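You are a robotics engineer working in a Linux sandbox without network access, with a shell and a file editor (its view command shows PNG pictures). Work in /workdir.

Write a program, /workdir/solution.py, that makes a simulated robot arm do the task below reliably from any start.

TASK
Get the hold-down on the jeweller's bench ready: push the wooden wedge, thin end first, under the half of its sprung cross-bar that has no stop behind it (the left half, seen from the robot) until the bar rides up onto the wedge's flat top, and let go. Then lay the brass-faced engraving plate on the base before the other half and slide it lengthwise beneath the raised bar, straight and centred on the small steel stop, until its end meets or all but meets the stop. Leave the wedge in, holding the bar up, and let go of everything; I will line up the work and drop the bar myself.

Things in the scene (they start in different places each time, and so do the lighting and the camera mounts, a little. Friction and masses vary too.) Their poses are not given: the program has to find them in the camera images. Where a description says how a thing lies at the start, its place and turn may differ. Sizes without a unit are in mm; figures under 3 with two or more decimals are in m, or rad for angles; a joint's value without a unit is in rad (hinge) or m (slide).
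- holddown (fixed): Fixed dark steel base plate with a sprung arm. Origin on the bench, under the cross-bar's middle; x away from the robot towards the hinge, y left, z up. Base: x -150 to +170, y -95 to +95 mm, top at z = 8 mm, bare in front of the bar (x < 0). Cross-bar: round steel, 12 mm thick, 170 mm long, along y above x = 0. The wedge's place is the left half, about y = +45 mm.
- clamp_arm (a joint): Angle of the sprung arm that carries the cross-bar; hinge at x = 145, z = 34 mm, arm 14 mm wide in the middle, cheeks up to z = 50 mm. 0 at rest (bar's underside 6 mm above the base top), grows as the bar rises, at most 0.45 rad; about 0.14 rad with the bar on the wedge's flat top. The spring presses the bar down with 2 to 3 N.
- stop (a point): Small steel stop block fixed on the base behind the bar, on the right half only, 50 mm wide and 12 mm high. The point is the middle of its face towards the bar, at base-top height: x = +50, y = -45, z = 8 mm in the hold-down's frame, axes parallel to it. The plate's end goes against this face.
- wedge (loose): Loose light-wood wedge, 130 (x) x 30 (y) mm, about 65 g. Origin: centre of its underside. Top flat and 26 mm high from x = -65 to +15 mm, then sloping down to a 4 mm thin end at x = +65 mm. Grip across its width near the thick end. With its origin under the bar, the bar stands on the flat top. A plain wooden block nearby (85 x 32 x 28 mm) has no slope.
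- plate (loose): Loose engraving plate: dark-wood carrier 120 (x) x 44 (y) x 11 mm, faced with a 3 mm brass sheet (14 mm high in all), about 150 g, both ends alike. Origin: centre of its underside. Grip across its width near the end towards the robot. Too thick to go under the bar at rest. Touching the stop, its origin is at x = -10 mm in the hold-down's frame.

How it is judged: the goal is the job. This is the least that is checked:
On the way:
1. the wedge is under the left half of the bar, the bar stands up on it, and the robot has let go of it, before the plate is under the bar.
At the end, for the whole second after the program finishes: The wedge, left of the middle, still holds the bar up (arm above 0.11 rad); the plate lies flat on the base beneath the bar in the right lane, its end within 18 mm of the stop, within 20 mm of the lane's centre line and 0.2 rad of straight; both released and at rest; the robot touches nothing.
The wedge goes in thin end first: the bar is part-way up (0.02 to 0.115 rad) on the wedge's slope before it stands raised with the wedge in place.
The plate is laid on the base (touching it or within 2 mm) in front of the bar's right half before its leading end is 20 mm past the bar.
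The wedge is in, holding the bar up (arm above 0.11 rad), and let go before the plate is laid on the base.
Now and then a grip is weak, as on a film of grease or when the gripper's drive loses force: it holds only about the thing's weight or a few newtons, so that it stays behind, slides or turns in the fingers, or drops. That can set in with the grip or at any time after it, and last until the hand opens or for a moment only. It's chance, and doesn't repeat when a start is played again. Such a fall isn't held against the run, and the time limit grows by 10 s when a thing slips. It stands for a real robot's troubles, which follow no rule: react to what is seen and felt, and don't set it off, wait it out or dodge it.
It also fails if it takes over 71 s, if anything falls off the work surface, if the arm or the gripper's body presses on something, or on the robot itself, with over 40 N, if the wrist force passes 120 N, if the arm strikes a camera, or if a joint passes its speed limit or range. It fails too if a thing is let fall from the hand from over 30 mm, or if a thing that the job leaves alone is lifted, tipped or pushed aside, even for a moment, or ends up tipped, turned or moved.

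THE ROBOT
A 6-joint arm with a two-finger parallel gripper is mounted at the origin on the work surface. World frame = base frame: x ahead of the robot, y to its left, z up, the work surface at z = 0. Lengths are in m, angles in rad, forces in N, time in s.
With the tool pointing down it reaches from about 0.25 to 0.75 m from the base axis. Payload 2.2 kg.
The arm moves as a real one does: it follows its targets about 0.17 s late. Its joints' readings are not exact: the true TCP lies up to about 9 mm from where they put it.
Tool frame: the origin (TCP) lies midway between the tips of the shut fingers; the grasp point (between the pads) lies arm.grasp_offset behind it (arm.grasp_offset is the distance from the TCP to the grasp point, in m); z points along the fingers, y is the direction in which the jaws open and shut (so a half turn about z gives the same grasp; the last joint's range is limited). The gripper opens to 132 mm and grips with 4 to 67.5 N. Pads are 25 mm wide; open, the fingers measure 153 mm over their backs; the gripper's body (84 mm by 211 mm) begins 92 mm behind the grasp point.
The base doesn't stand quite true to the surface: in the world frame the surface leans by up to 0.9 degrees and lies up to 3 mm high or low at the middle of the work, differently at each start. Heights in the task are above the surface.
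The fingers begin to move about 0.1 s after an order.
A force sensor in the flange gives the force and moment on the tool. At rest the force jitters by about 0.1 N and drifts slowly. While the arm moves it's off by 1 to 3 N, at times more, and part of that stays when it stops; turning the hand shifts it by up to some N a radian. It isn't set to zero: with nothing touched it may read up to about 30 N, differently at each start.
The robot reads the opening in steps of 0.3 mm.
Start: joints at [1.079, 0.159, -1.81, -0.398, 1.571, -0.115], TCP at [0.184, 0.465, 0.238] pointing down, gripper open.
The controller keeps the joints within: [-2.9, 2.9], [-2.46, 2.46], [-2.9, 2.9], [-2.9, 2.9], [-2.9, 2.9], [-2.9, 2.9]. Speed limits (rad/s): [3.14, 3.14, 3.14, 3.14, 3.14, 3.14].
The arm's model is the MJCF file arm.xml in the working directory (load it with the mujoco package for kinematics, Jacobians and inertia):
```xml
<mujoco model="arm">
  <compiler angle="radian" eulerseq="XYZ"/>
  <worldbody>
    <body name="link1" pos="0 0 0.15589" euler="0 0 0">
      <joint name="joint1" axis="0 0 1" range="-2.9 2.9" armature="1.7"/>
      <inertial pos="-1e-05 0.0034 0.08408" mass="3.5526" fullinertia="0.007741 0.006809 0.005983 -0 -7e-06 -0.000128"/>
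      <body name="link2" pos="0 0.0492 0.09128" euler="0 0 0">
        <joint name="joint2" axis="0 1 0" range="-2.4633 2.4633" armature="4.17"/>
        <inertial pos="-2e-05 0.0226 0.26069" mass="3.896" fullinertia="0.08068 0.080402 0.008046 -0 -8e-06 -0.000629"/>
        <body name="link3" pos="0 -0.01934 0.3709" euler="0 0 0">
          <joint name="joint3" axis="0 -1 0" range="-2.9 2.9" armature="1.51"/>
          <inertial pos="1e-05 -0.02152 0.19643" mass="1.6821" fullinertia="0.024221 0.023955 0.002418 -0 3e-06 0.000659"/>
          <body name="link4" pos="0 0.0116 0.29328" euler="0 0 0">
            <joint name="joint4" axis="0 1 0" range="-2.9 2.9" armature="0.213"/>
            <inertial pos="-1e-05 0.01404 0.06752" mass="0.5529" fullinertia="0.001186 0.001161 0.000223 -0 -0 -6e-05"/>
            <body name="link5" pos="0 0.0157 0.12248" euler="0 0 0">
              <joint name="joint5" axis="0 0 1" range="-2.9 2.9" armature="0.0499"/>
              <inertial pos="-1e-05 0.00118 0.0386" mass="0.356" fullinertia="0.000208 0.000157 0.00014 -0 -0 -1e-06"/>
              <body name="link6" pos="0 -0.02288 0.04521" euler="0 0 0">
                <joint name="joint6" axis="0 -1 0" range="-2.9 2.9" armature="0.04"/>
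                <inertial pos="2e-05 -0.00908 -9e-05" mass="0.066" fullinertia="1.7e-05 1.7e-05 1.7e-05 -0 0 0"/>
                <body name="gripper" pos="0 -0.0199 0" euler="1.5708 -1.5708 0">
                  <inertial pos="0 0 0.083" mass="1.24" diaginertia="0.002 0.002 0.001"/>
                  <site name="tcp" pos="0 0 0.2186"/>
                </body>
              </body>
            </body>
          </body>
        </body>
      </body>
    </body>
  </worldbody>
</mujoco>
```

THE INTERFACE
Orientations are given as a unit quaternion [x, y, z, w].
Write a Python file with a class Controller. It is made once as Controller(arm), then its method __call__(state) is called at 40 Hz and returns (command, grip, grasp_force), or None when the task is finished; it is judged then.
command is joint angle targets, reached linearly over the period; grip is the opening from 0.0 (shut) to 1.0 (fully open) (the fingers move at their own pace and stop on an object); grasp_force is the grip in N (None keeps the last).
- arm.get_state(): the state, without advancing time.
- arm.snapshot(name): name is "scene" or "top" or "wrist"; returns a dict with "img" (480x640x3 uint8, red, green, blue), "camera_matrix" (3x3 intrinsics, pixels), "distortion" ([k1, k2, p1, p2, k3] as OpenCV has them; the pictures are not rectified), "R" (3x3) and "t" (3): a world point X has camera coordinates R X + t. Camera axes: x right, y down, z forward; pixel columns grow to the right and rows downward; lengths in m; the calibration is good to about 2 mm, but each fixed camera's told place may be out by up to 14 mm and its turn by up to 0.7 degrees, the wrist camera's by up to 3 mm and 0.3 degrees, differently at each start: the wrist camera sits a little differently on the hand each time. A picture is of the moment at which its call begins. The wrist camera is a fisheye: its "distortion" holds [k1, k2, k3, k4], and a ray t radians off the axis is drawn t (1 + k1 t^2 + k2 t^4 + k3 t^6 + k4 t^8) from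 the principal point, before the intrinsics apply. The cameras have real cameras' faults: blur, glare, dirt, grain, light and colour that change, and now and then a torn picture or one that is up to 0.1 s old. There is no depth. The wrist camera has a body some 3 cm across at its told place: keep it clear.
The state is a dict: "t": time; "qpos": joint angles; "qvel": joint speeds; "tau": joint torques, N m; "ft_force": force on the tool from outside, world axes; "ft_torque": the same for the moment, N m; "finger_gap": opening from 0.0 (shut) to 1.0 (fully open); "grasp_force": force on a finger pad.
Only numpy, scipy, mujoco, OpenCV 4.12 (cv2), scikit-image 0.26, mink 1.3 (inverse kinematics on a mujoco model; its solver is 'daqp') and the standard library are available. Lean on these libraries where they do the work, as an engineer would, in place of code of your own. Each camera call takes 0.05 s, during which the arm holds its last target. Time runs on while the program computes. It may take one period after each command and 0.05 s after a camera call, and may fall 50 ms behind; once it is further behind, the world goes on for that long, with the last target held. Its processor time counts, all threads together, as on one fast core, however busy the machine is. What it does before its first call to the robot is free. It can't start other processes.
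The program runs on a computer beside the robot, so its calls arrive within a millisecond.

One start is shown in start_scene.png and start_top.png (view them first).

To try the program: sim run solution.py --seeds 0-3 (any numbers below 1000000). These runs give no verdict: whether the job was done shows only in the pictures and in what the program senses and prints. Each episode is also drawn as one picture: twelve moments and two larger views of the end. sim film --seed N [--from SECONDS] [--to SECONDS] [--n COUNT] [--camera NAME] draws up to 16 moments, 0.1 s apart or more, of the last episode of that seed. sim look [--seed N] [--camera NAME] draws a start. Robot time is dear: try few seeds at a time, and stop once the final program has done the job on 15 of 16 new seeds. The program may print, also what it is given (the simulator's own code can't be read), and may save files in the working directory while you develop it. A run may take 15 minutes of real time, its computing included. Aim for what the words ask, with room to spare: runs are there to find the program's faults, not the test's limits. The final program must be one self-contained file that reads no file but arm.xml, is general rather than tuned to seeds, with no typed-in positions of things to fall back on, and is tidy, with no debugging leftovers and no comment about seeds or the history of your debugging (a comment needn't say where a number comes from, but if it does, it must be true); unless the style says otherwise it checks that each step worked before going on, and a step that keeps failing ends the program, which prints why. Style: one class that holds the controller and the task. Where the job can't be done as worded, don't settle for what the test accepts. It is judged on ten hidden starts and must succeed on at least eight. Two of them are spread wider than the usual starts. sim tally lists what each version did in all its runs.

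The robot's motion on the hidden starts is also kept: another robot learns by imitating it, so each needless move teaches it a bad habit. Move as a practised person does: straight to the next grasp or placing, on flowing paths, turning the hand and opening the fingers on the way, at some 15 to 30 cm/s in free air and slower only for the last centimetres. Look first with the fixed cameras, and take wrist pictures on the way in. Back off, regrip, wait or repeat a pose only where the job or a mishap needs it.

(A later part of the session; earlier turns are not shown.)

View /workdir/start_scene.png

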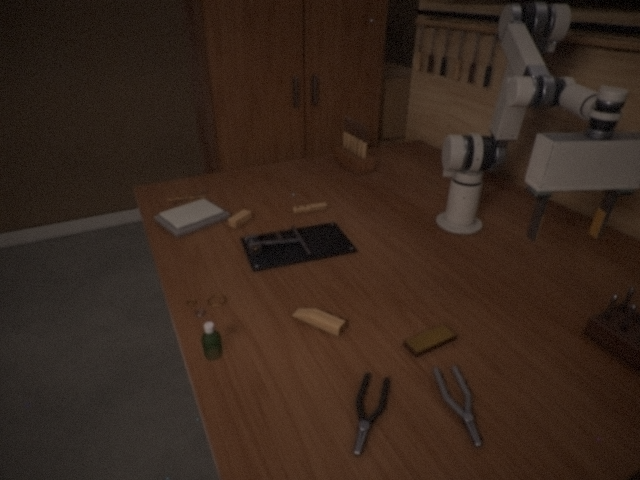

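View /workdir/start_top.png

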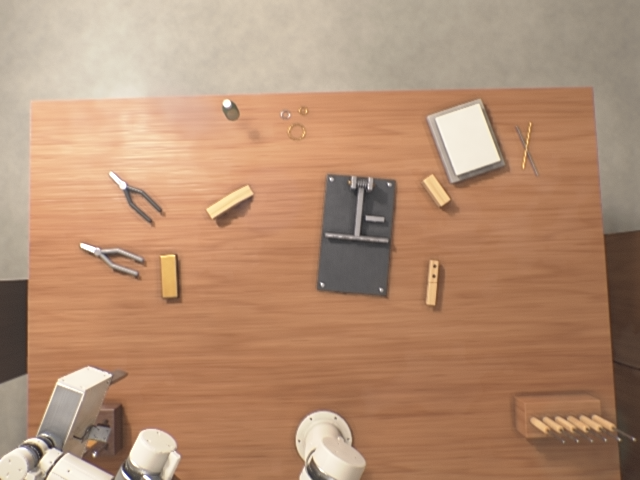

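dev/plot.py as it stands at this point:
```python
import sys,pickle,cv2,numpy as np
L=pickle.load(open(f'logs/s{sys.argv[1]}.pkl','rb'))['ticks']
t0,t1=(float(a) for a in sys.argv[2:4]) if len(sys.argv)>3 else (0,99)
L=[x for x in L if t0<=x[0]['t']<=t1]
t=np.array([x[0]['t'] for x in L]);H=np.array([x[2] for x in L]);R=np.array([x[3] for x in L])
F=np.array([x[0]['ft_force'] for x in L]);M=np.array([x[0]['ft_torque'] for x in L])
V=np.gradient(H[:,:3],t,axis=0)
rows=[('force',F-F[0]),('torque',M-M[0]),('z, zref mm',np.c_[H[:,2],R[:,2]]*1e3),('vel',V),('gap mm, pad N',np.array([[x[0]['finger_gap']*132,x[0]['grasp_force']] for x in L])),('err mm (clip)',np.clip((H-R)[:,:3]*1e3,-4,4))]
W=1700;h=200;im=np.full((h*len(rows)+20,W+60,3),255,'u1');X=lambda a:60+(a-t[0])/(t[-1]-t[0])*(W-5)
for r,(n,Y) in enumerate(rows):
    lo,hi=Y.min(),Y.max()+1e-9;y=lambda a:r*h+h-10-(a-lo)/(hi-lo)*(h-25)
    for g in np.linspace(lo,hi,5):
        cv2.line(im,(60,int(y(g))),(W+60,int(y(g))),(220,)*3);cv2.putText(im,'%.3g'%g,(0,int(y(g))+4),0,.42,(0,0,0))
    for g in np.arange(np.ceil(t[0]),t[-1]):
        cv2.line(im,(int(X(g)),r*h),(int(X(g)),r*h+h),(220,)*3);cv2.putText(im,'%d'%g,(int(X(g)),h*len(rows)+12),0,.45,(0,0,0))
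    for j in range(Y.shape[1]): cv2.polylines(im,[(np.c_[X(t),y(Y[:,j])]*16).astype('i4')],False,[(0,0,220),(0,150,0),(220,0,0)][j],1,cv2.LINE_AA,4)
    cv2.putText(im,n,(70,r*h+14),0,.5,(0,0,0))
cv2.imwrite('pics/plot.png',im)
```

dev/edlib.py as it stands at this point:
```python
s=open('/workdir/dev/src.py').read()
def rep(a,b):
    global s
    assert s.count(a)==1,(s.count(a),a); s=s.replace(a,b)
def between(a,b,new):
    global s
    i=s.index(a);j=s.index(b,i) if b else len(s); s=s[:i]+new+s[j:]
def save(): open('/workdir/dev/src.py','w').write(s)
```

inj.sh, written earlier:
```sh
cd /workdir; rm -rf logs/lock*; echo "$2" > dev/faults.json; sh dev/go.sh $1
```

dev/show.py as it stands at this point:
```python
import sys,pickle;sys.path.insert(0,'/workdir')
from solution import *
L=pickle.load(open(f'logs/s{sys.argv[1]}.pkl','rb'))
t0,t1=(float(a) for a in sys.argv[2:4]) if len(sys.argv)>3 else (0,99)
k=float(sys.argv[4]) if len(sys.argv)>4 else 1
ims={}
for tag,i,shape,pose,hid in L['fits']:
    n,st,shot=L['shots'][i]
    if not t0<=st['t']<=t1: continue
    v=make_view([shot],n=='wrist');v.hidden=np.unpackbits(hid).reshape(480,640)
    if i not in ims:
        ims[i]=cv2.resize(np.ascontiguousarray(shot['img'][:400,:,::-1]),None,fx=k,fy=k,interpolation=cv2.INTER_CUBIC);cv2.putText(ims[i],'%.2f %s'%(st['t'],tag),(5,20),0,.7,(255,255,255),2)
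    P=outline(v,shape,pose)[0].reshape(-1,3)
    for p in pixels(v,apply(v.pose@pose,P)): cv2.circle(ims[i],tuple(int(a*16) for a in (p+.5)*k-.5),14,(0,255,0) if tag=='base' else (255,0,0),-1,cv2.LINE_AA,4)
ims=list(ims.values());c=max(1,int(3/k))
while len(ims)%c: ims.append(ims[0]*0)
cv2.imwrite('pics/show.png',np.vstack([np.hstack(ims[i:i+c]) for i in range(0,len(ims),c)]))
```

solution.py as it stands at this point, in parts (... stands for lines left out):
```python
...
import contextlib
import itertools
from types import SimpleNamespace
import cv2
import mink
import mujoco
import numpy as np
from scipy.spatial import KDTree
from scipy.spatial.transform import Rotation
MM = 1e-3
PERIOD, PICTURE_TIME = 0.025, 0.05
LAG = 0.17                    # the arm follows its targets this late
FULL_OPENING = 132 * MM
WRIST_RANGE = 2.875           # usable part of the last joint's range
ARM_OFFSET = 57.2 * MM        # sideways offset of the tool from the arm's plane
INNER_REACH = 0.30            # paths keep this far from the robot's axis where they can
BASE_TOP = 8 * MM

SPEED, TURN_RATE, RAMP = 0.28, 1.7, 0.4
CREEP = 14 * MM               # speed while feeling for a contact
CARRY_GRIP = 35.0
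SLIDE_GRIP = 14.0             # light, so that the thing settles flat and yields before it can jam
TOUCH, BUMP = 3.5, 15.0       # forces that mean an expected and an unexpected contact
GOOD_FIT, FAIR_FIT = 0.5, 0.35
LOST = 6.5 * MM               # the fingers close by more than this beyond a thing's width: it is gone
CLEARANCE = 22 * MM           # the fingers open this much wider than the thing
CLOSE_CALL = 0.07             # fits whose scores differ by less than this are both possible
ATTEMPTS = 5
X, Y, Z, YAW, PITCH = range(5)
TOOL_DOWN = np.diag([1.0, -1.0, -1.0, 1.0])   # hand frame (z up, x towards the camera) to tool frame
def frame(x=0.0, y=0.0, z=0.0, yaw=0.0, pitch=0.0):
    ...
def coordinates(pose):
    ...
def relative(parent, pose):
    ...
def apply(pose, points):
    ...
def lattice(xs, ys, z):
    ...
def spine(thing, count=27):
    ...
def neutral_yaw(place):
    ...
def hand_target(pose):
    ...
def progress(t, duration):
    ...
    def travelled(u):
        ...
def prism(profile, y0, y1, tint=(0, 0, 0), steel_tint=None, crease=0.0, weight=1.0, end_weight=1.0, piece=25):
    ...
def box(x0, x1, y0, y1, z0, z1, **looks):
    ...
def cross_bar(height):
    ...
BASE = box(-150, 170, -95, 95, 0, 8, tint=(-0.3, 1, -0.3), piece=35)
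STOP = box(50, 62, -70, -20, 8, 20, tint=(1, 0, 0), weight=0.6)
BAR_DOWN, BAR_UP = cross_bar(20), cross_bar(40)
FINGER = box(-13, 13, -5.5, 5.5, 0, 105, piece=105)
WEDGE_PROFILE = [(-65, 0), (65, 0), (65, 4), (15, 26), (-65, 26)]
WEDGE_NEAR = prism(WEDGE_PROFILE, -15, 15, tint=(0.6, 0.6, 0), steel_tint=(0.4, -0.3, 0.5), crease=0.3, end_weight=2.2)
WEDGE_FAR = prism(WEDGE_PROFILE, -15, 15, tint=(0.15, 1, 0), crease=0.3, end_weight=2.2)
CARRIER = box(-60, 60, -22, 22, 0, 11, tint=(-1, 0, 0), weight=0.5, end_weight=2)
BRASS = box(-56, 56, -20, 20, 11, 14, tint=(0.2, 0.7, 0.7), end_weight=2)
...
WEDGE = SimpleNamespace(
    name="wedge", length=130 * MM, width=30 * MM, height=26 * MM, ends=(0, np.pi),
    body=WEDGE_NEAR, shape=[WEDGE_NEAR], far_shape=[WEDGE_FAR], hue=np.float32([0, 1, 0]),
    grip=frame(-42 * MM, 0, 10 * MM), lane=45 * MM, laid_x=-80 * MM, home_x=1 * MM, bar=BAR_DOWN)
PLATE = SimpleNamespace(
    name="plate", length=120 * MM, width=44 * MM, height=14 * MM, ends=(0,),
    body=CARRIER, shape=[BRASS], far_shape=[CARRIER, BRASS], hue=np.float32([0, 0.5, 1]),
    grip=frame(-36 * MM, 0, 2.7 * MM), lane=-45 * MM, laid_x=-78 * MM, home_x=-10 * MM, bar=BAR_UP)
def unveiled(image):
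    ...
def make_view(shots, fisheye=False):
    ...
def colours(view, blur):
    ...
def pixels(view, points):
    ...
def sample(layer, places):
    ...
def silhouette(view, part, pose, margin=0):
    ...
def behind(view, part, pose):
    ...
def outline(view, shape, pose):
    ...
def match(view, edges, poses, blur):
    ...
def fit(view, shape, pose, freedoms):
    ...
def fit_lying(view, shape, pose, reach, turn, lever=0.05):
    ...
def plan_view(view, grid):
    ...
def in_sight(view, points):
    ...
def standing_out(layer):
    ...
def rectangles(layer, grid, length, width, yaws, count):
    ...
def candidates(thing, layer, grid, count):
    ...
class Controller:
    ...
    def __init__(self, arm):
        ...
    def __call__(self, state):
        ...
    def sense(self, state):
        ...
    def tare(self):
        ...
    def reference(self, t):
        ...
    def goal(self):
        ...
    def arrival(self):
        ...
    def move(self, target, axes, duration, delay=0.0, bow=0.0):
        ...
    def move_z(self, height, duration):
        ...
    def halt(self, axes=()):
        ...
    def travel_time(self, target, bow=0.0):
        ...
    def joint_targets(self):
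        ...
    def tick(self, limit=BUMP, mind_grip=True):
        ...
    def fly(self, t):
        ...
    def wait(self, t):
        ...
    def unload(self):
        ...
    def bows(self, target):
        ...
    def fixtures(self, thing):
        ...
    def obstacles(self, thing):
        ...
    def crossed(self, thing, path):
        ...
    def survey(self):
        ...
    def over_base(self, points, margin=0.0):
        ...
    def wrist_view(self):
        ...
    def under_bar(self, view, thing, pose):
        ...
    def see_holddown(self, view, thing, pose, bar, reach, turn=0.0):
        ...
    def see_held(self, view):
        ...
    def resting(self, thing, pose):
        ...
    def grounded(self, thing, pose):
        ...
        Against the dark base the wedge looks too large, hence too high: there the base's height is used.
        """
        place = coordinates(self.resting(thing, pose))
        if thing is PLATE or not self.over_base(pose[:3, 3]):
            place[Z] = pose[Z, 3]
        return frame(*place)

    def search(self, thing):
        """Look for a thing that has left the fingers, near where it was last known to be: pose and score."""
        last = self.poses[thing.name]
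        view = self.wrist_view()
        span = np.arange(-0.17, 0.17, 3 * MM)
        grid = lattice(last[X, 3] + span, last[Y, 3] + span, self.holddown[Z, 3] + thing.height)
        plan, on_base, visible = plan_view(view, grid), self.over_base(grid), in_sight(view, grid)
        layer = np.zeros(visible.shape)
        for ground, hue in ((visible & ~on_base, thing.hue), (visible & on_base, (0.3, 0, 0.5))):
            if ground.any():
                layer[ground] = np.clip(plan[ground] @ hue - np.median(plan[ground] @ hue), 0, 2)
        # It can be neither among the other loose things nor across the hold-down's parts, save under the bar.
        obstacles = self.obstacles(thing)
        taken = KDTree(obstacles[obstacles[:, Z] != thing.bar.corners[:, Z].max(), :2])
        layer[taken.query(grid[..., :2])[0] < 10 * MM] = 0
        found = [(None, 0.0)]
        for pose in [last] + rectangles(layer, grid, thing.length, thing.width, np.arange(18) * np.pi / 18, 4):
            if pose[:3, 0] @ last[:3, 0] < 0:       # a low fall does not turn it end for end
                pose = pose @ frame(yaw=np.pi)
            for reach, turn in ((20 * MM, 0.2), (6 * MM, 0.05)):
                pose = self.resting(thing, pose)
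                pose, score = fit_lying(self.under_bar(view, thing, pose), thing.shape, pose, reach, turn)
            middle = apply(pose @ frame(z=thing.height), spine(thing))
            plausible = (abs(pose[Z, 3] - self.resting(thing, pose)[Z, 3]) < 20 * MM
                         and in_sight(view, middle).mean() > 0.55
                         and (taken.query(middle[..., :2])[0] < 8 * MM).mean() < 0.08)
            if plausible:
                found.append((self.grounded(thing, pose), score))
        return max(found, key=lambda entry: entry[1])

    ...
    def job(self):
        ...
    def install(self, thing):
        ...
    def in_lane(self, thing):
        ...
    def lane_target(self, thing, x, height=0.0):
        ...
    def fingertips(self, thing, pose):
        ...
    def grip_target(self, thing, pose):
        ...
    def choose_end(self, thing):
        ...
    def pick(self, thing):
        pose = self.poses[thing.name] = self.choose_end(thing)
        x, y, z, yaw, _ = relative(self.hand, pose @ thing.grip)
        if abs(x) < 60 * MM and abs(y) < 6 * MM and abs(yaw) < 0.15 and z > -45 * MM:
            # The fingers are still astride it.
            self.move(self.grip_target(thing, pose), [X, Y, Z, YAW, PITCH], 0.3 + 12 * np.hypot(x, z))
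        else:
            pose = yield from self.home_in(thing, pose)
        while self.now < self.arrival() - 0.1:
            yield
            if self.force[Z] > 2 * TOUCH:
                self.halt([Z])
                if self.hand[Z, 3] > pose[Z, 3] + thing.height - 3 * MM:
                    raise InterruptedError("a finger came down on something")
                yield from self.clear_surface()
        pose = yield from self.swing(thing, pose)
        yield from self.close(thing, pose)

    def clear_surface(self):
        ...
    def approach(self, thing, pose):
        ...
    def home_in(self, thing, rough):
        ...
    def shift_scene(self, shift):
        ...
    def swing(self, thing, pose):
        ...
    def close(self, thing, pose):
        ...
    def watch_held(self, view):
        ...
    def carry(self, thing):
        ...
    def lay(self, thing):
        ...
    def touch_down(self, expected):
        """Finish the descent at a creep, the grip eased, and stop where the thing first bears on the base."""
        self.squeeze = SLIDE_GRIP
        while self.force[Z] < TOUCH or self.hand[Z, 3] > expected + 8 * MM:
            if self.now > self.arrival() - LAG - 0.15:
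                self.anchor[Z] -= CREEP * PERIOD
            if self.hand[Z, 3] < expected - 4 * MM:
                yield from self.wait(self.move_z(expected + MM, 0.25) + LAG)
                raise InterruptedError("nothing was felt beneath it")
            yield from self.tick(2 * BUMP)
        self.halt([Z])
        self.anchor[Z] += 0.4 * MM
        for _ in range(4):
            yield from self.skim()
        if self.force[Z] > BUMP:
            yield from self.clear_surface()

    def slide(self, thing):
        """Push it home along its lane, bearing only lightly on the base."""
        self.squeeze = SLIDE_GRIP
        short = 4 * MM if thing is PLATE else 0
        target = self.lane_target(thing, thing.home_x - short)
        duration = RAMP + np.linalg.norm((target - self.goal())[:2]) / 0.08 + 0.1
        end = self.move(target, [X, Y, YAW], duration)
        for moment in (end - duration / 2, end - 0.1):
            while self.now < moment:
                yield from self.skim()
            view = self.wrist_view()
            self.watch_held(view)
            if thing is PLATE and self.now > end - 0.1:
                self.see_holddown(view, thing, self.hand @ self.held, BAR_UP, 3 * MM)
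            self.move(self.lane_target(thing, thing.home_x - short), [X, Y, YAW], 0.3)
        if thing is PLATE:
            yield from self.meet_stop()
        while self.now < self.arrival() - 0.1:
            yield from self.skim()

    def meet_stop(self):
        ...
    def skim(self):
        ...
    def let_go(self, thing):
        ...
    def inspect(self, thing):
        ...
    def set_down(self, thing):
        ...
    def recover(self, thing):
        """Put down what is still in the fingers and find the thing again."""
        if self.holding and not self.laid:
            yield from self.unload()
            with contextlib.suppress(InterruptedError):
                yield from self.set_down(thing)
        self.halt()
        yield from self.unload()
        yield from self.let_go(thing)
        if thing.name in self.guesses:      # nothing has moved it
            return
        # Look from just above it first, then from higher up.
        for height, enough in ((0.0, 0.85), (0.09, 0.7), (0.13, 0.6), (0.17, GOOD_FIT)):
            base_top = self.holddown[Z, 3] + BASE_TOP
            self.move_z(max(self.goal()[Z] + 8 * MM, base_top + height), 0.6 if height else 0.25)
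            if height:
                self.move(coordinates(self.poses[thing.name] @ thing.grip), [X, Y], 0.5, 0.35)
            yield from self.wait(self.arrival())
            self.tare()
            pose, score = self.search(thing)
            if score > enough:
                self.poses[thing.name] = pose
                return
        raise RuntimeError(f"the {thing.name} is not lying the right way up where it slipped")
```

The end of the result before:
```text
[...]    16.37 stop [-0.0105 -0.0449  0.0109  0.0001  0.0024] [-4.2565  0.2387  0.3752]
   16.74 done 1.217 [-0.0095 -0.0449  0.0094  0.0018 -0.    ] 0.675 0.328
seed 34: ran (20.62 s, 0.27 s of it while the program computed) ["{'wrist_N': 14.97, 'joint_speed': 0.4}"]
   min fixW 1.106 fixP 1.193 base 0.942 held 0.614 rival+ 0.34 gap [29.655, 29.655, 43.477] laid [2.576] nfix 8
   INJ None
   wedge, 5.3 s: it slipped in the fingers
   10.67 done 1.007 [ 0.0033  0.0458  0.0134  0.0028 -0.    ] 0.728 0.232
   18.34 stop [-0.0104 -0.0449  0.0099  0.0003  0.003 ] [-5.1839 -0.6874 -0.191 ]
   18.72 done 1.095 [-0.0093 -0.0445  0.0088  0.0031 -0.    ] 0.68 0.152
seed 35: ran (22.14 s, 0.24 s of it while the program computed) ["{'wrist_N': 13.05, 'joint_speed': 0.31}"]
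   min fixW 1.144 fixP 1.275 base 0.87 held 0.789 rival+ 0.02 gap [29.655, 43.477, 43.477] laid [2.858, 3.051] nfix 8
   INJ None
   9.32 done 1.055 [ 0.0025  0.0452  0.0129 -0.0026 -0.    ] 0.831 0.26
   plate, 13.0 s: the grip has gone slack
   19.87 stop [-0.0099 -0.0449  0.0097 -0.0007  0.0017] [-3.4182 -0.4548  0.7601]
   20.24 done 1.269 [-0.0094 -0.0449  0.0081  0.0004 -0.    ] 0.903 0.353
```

```bash
cd /workdir; sec(){ awk "/^seed $1:/{f=1;print;next} /^seed [0-9]+:/{f=0} f" logs/out.txt | cut -c1-125; }; sec 34 | sed -n '12,26p'; echo; sec 28 | sed -n '/12.0 s/,/14.3 s/p'; echo; sec 31 | sed -n '/12.9 s/,/stop/p'; python dev/show.py 34 4.6 7.5; cp pics/show.png pics/s1.png; python dev/show.py 28 11.8 15.5; python -c "
import cv2,numpy as np;cv2.imwrite('pics/show.png',np.vstack([cv2.imread('pics/s1.png'),cv2.imread('pics/show.png')]))"
```

View /workdir/pics/show.png

```text
    4.22 closed 29.655 34.902 [ 0.0421  0.0001 -0.0094 -0.0003 -0.0001]
    4.22 carry [ 0. -0.] 0.026 0.4
    4.77 held 1.053 [ 0.0004  0.0009 -0.     -0.0025 -0.    ] 1.053 [0.     0.     0.     0.     0.0026]
    5.27 held 0.64 [ 0.0001  0.0002 -0.0025  0.0077 -0.    ] 0.886 [ 0.0002 -0.      0.0013  0.      0.2219]
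    5.32 held 0.614 [ 0.0012  0.001  -0.0006 -0.0075  0.    ] 0.953 [-0.0009  0.     -0.0003  0.      0.2134]
    wedge, 5.3 s: it slipped in the fingers
    7.74 search 0.98 True [ 0.455   0.091   0.014   0.0644 -0.    ]
    7.74 search 0.98 True [ 0.455   0.091   0.0142  0.0628 -0.    ]
    7.74 search 0.726 True [ 0.4987  0.0932  0.0182  0.0531 -0.    ]
    7.74 search 0.461 True [ 0.403   0.2444 -0.0008  0.0613 -0.    ]
    7.74 search 0.168 False [ 0.3649  0.2849  0.0005  1.579  -0.    ]
    8.49 closed 29.655 34.998 [ 0.042   0.0009 -0.0102  0.002  -0.0001]
    9.29 held 0.943 [-0.0002  0.0011  0.0032  0.0003 -0.    ] 0.947 [-0.0022 -0.     -0.0037 -0.     -0.1023]
    9.94 held 0.986 [-0.      0.0013  0.0029 -0.0094 -0.    ] 1.07 [-0.0008  0.     -0.0014 -0.     -0.0377]
    10.67 base 1.001 [ 0.5325  0.049   0.0028  0.06   -0.    ]

    wedge, 12.0 s: it slipped in the fingers
    12.62 search 0.973 True [ 0.5105  0.1805  0.015  -0.1962 -0.    ]
    12.62 search 0.974 True [ 0.511   0.1804  0.015  -0.1967 -0.    ]
    12.62 search 0.529 True [ 0.5042  0.2978  0.0075 -1.5833 -0.    ]
    12.62 search 0.485 True [ 0.5394  0.3566 -0.0047 -1.5475 -0.    ]
    12.67 search 0.276 False [ 0.5089  0.295   0.0126  0.0409 -0.    ]
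    13.54 closed 29.655 34.965 [ 0.0413 -0.0001 -0.0109  0.0002  0.0016]
    14.22 held 0.493 [0.0003 0.0002 0.0022 0.0242 0.    ] 0.671 [-0.01   -0.      0.0051  0.      0.0244]
    14.27 held 0.347 [ 0.0008  0.     -0.0006  0.0293  0.    ] 0.897 [-0.0097  0.      0.0079 -0.      0.1525]
    wedge, 14.3 s: it slipped in the fingers

    plate, 12.9 s: the grip has gone slack
    14.68 search 1.04 True [ 0.3739 -0.3399  0.002   0.0523 -0.    ]
    14.68 search 1.039 True [ 0.3739 -0.3399  0.002   0.0512 -0.    ]
    14.68 search 0.593 True [ 0.3901 -0.3391  0.0033  0.0494 -0.    ]
    14.68 search 0.448 True [ 0.3429 -0.3415  0.0017  0.0504 -0.    ]
    14.68 search 0.331 True [ 0.3694 -0.3779  0.0187 -1.514  -0.    ]
    15.53 closed 43.477 34.779 [ 0.0366  0.0003 -0.0028  0.0014 -0.0002]
    15.53 carry [-0.  0.] 0.046 0.08
    16.08 held 1.093 [ 0.0005 -0.0022 -0.0003  0.0202 -0.    ] 1.074 [-0.      0.     -0.0001  0.     -0.0186]
    16.58 held 1.084 [ 0.0003 -0.0012 -0.0002  0.013   0.    ] 1.099 [-0.0002  0.     -0.0006  0.     -0.0349]
    16.91 held 1.064 [ 0.0001 -0.0001 -0.0002  0.0026 -0.    ] 1.106 [-0.0002  0.     -0.0005 -0.     -0.033 ]
    16.91 base 1.048 [ 0.6112 -0.1603  0.003  -0.0061 -0.    ]
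    17.18 held 1.042 [-0.      0.     -0.0005  0.0012  0.    ] 1.049 [-0.0002 -0.     -0.0004  0.     -0.0263]
    17.18 base 1.0 [ 0.6105 -0.1614  0.0033 -0.0228 -0.    ]
    17.46 held 1.052 [-0.0001 -0.     -0.0004  0.0007 -0.    ] 1.083 [-0.      0.     -0.0003  0.     -0.0285]
    17.46 base 0.98 [ 0.61   -0.1615  0.0035 -0.0219 -0.    ]
    18.43 laid 8.77
    INJ on 18.86
    19.16 held 0.895 [-0.0063  0.0002 -0.0008 -0.0269  0.    ] 1.013 [-0.0019 -0.     -0.0034  0.      0.0325]
    19.71 held 0.392 [ 0.0024 -0.0024 -0.0003  0.0285 -0.    ] 0.0 [-0.0315 -0.      0.0098  0.      0.48  ]
    19.71 base 0.873 [ 0.6117 -0.1609  0.0054 -0.0219 -0.    ]
    20.51 stop [-0.005  -0.045   0.0147 -0.     -0.0002] [-1.4545  0.3343  1.8552]
```

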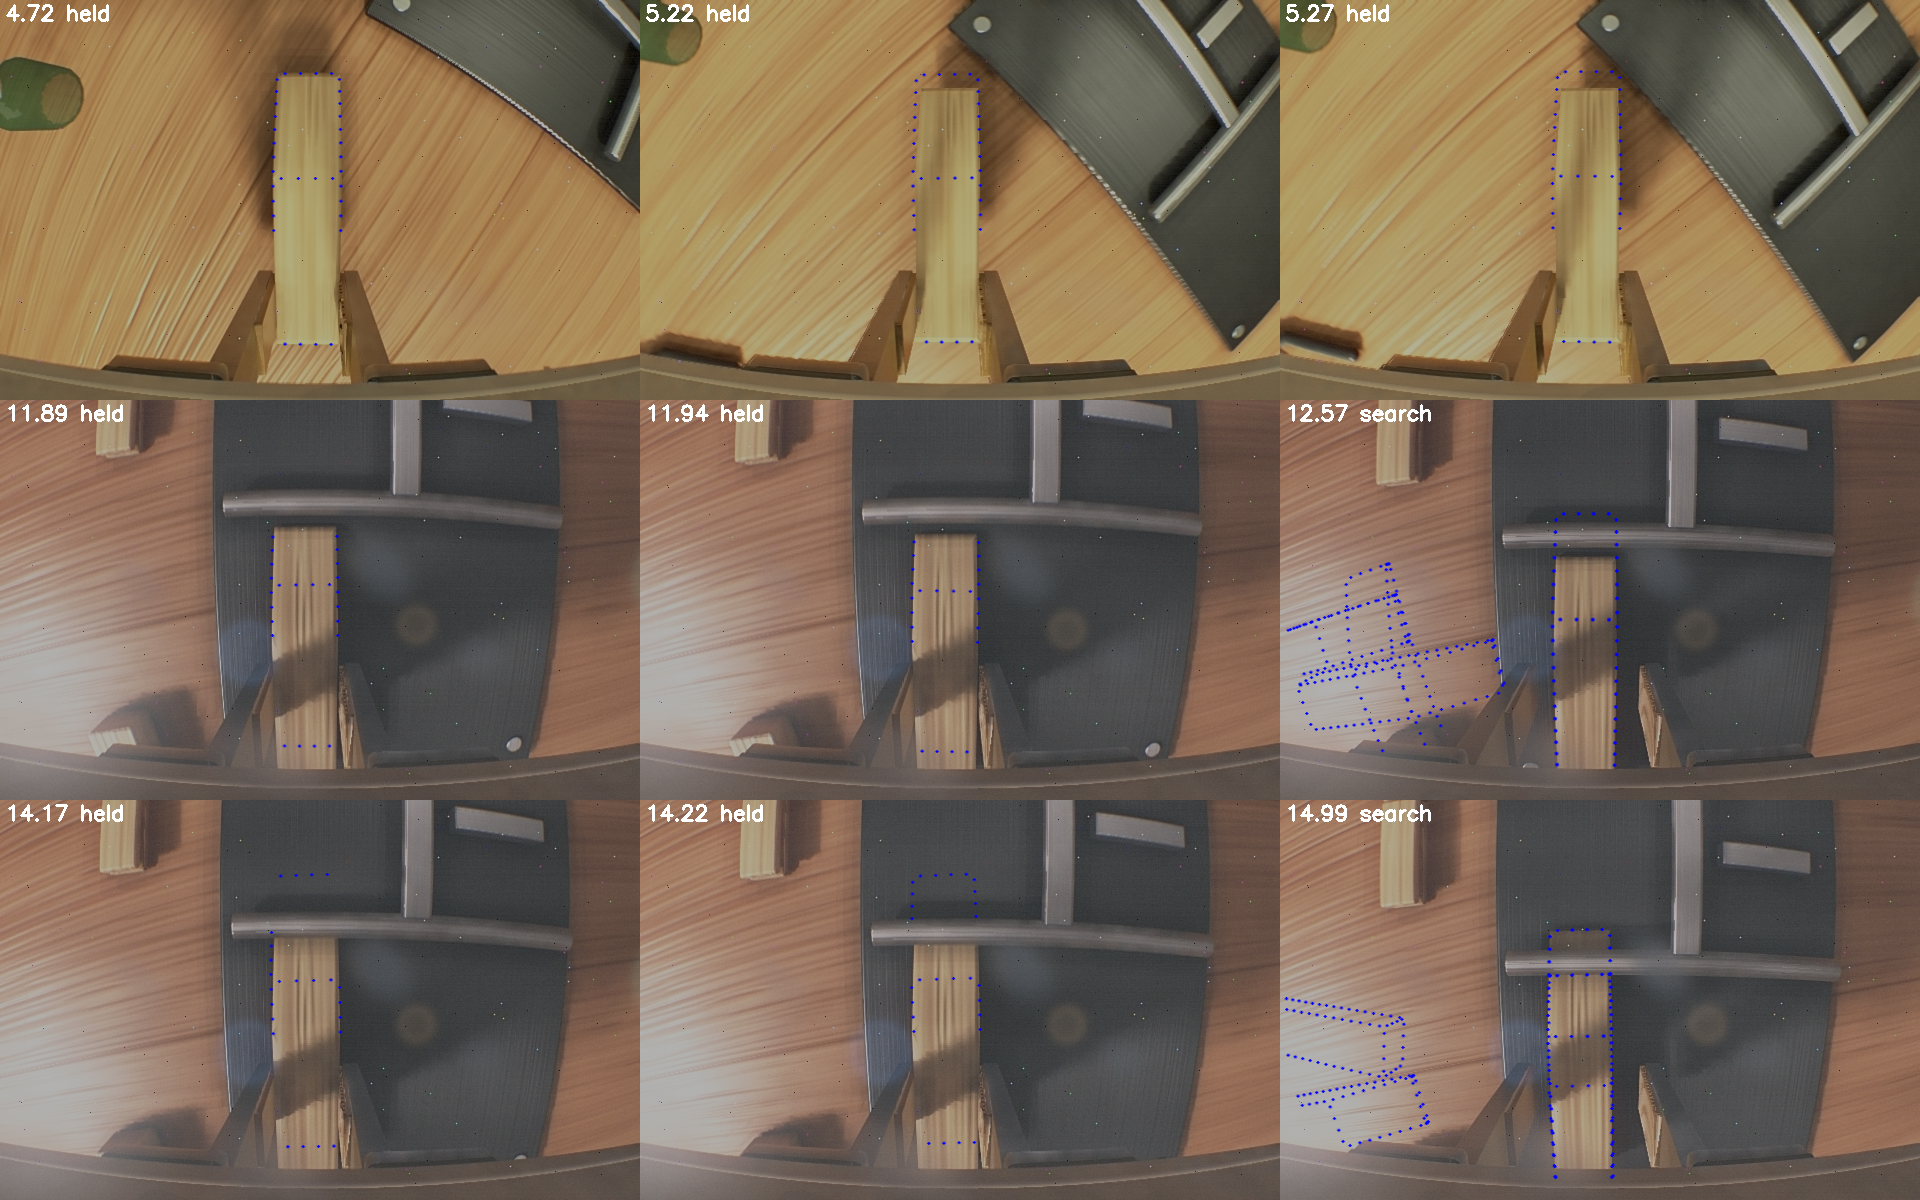

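```bash
cd /workdir; python dev/plot.py 31 17.3 21
```

View /workdir/pics/plot.png

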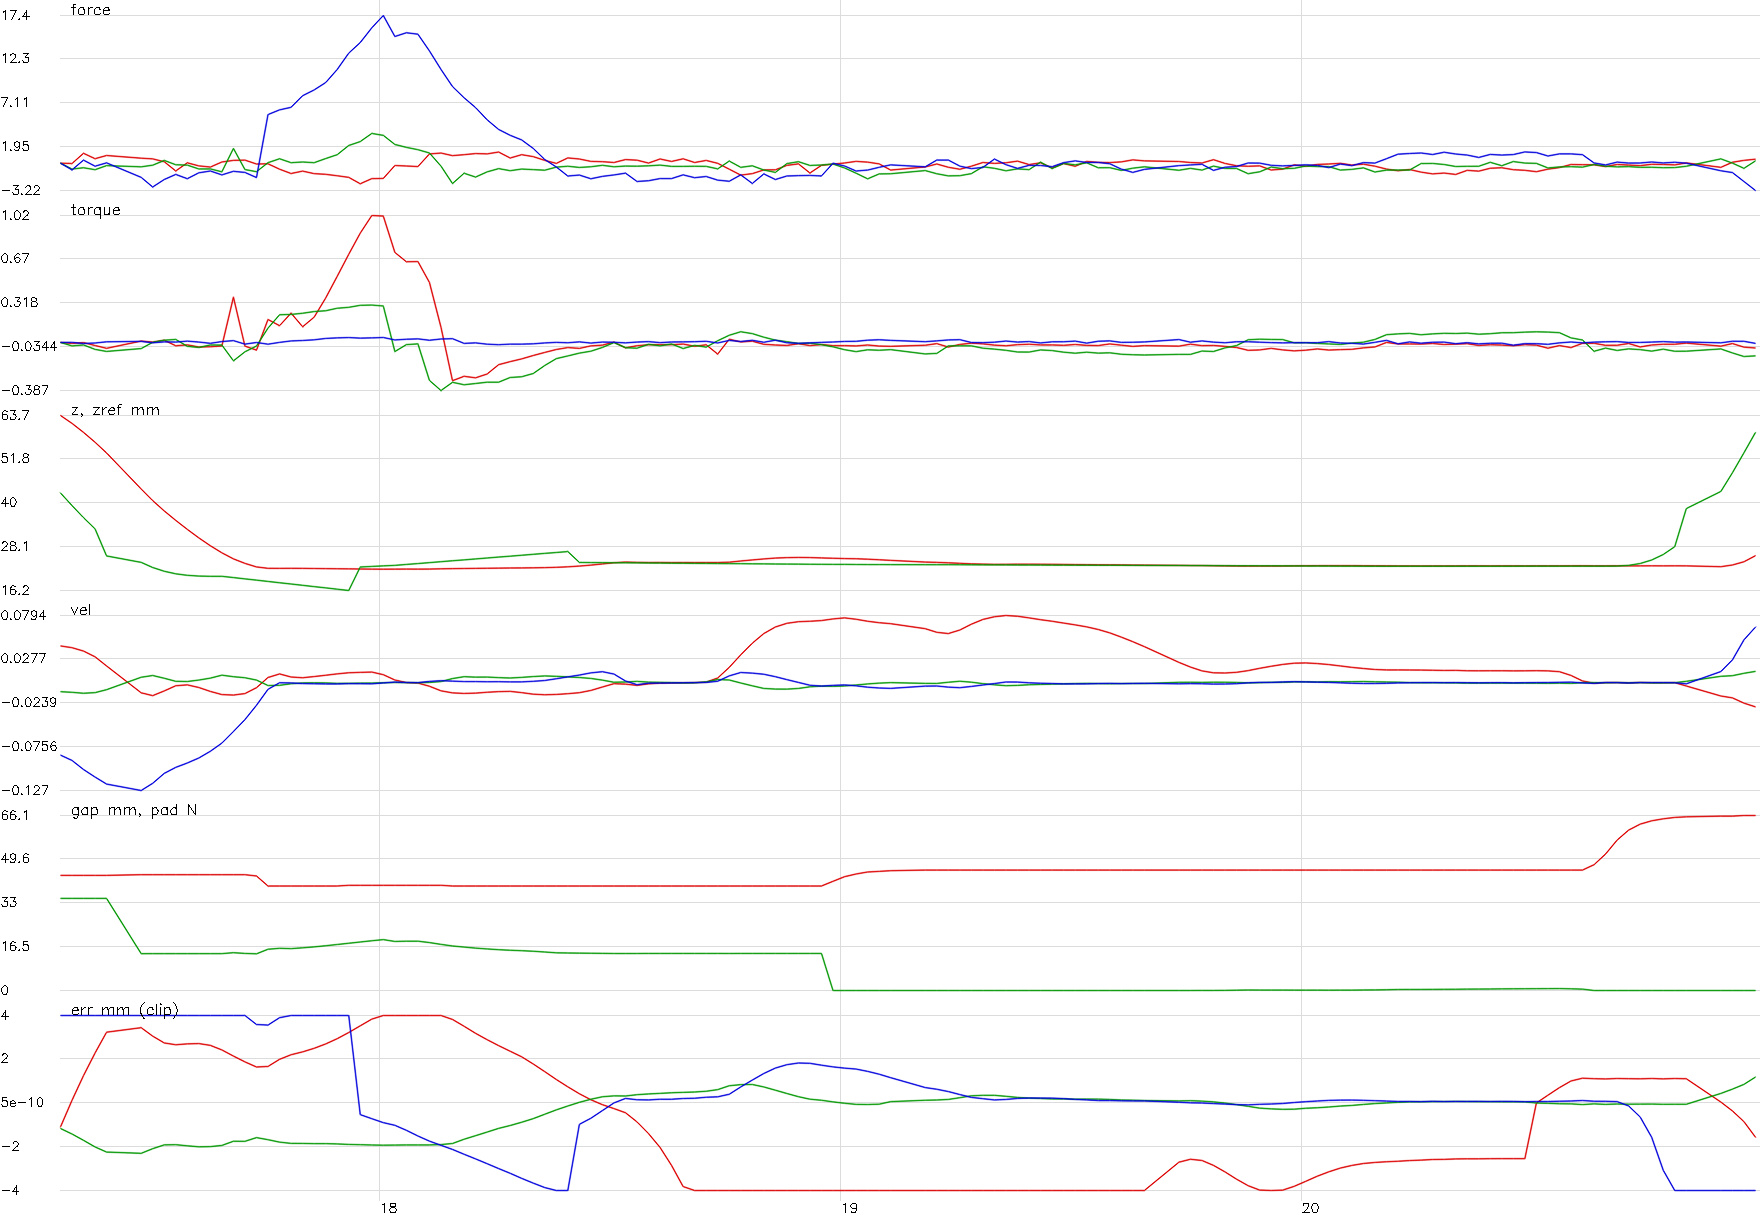

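```bash
cd /workdir; cat > dev/ed.py <<'E'
from edlib import *
rep('''        self.squeeze = SLIDE_GRIP
        while self.force[Z] < TOUCH or self.hand[Z, 3] > expected + 8 * MM:
''','''        while self.force[Z] < TOUCH or self.hand[Z, 3] > expected + 10 * MM:
            if self.hand[Z, 3] < expected + 8 * MM:
                self.squeeze = SLIDE_GRIP
''')
rep("SLIDE_GRIP = 14.0","SLIDE_GRIP = 15.0")
rep("    def search(self, thing):","    def search(self, thing, close_up):")
rep('''            plausible = (abs(pose[Z, 3] - self.resting(thing, pose)[Z, 3]) < 20 * MM
                         and in_sight(view, middle).mean() > 0.55
''','''            seen = in_sight(view, middle)
            plausible = (abs(pose[Z, 3] - self.resting(thing, pose)[Z, 3]) < 20 * MM
                         and seen.mean() > 0.55 and (seen[0].all() or not close_up)
''')
rep('''last known to be: pose and score."""''','''last known to be: pose and score.

        Close up, the fingers go by this one picture, so the end that they grip has to be in it.
        """''')
between("        # Look from just above it first",None,'''        # Look from just above it first; then from further back along the lane, and from higher up.
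        views = [(0.0, 0.0, 0.85)] + [(0.0, 0.05, 0.85)] * self.in_lane(thing)
        for height, back, enough in views + [(0.09, 0.0, 0.7), (0.13, 0.0, 0.6), (0.17, 0.0, GOOD_FIT)]:
            above = coordinates(self.poses[thing.name] @ thing.grip @ frame(-back))
            if height:
                self.move_z(self.holddown[Z, 3] + BASE_TOP + height, 0.6)
                self.move(above, [X, Y], 0.5, 0.35)
            elif back:
                self.move(above, [X, Y], 0.6)
            else:
                self.move_z(self.goal()[Z] + 8 * MM, 0.25)
            yield from self.wait(self.arrival())
            self.tare()
            pose, score = self.search(thing, close_up=not height)
            if score > enough:
                self.poses[thing.name] = pose
                return
        raise RuntimeError(f"the {thing.name} is not lying the right way up where it slipped")
''')
rep("if abs(x) < 60 * MM and abs(y)","if abs(x) < 70 * MM and abs(y)")
save()
E
python dev/ed.py; sh dev/inj.sh 37-39 '[["plate","slide",0.4,"loose"],["wedge","slide",0.2,"loose"],["wedge","slide",0.6,"loose"]]'
```

```text
seed 37: ran (12.1 s, 0.23 s of it while the program computed) ["{'wrist_N': 15.57, 'joint_speed': 0.34}"]
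   min fixW 1.22 fixP None base 1.141 held 0.183 rival+ 0.08 gap [29.655] laid [2.999] nfix 4
   INJ ['wedge', 'slide', 0.6, 'loose']
   INJ on 9.72
   wedge, 10.7 s: it slipped in the fingers
   File "/workdir/dev/run.py", line 1043, in __call__
   File "/workdir/dev/run.py", line 370, in __call__
   File "/workdir/dev/run.py", line 666, in job
   File "/workdir/dev/run.py", line 685, in install
   File "/workdir/dev/run.py", line 1007, in recover
   TypeError: can't multiply sequence by non-int of type 'numpy.bool'
seed 38: ran (16.54 s, 0.24 s of it while the program computed) ["{'wrist_N': 26.82, 'joint_speed': 0.45}"]
   min fixW 1.097 fixP 1.029 base 0.982 held 0.884 rival+ 0.33 gap [29.906, 43.477] laid [-0.418] nfix 8
   INJ ['plate', 'slide', 0.4, 'loose']
   9.07 done 0.981 [ 0.0036  0.0447  0.0117  0.0072 -0.    ] 0.858 0.142
   plate, 13.9 s: it slipped in the fingers
   File "/workdir/dev/run.py", line 1043, in __call__
   File "/workdir/dev/run.py", line 370, in __call__
   File "/workdir/dev/run.py", line 666, in job
   File "/workdir/dev/run.py", line 685, in install
   File "/workdir/dev/run.py", line 1007, in recover
   TypeError: can't multiply sequence by non-int of type 'numpy.bool'
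seed 39: ran (10.11 s, 0.26 s of it while the program computed) ["{'wrist_N': 14.75, 'joint_speed': 0.54}"]
   min fixW 1.08 fixP None base 1.084 held 0.547 rival+ 0.46 gap [29.906] laid [1.547] nfix 4
   INJ ['wedge', 'slide', 0.2, 'loose']
   INJ on 7.98
   wedge, 8.7 s: it slipped in the fingers
   File "/workdir/dev/run.py", line 1043, in __call__
   File "/workdir/dev/run.py", line 370, in __call__
   File "/workdir/dev/run.py", line 666, in job
   File "/workdir/dev/run.py", line 685, in install
   File "/workdir/dev/run.py", line 1007, in recover
   TypeError: can't multiply sequence by non-int of type 'numpy.bool'
```

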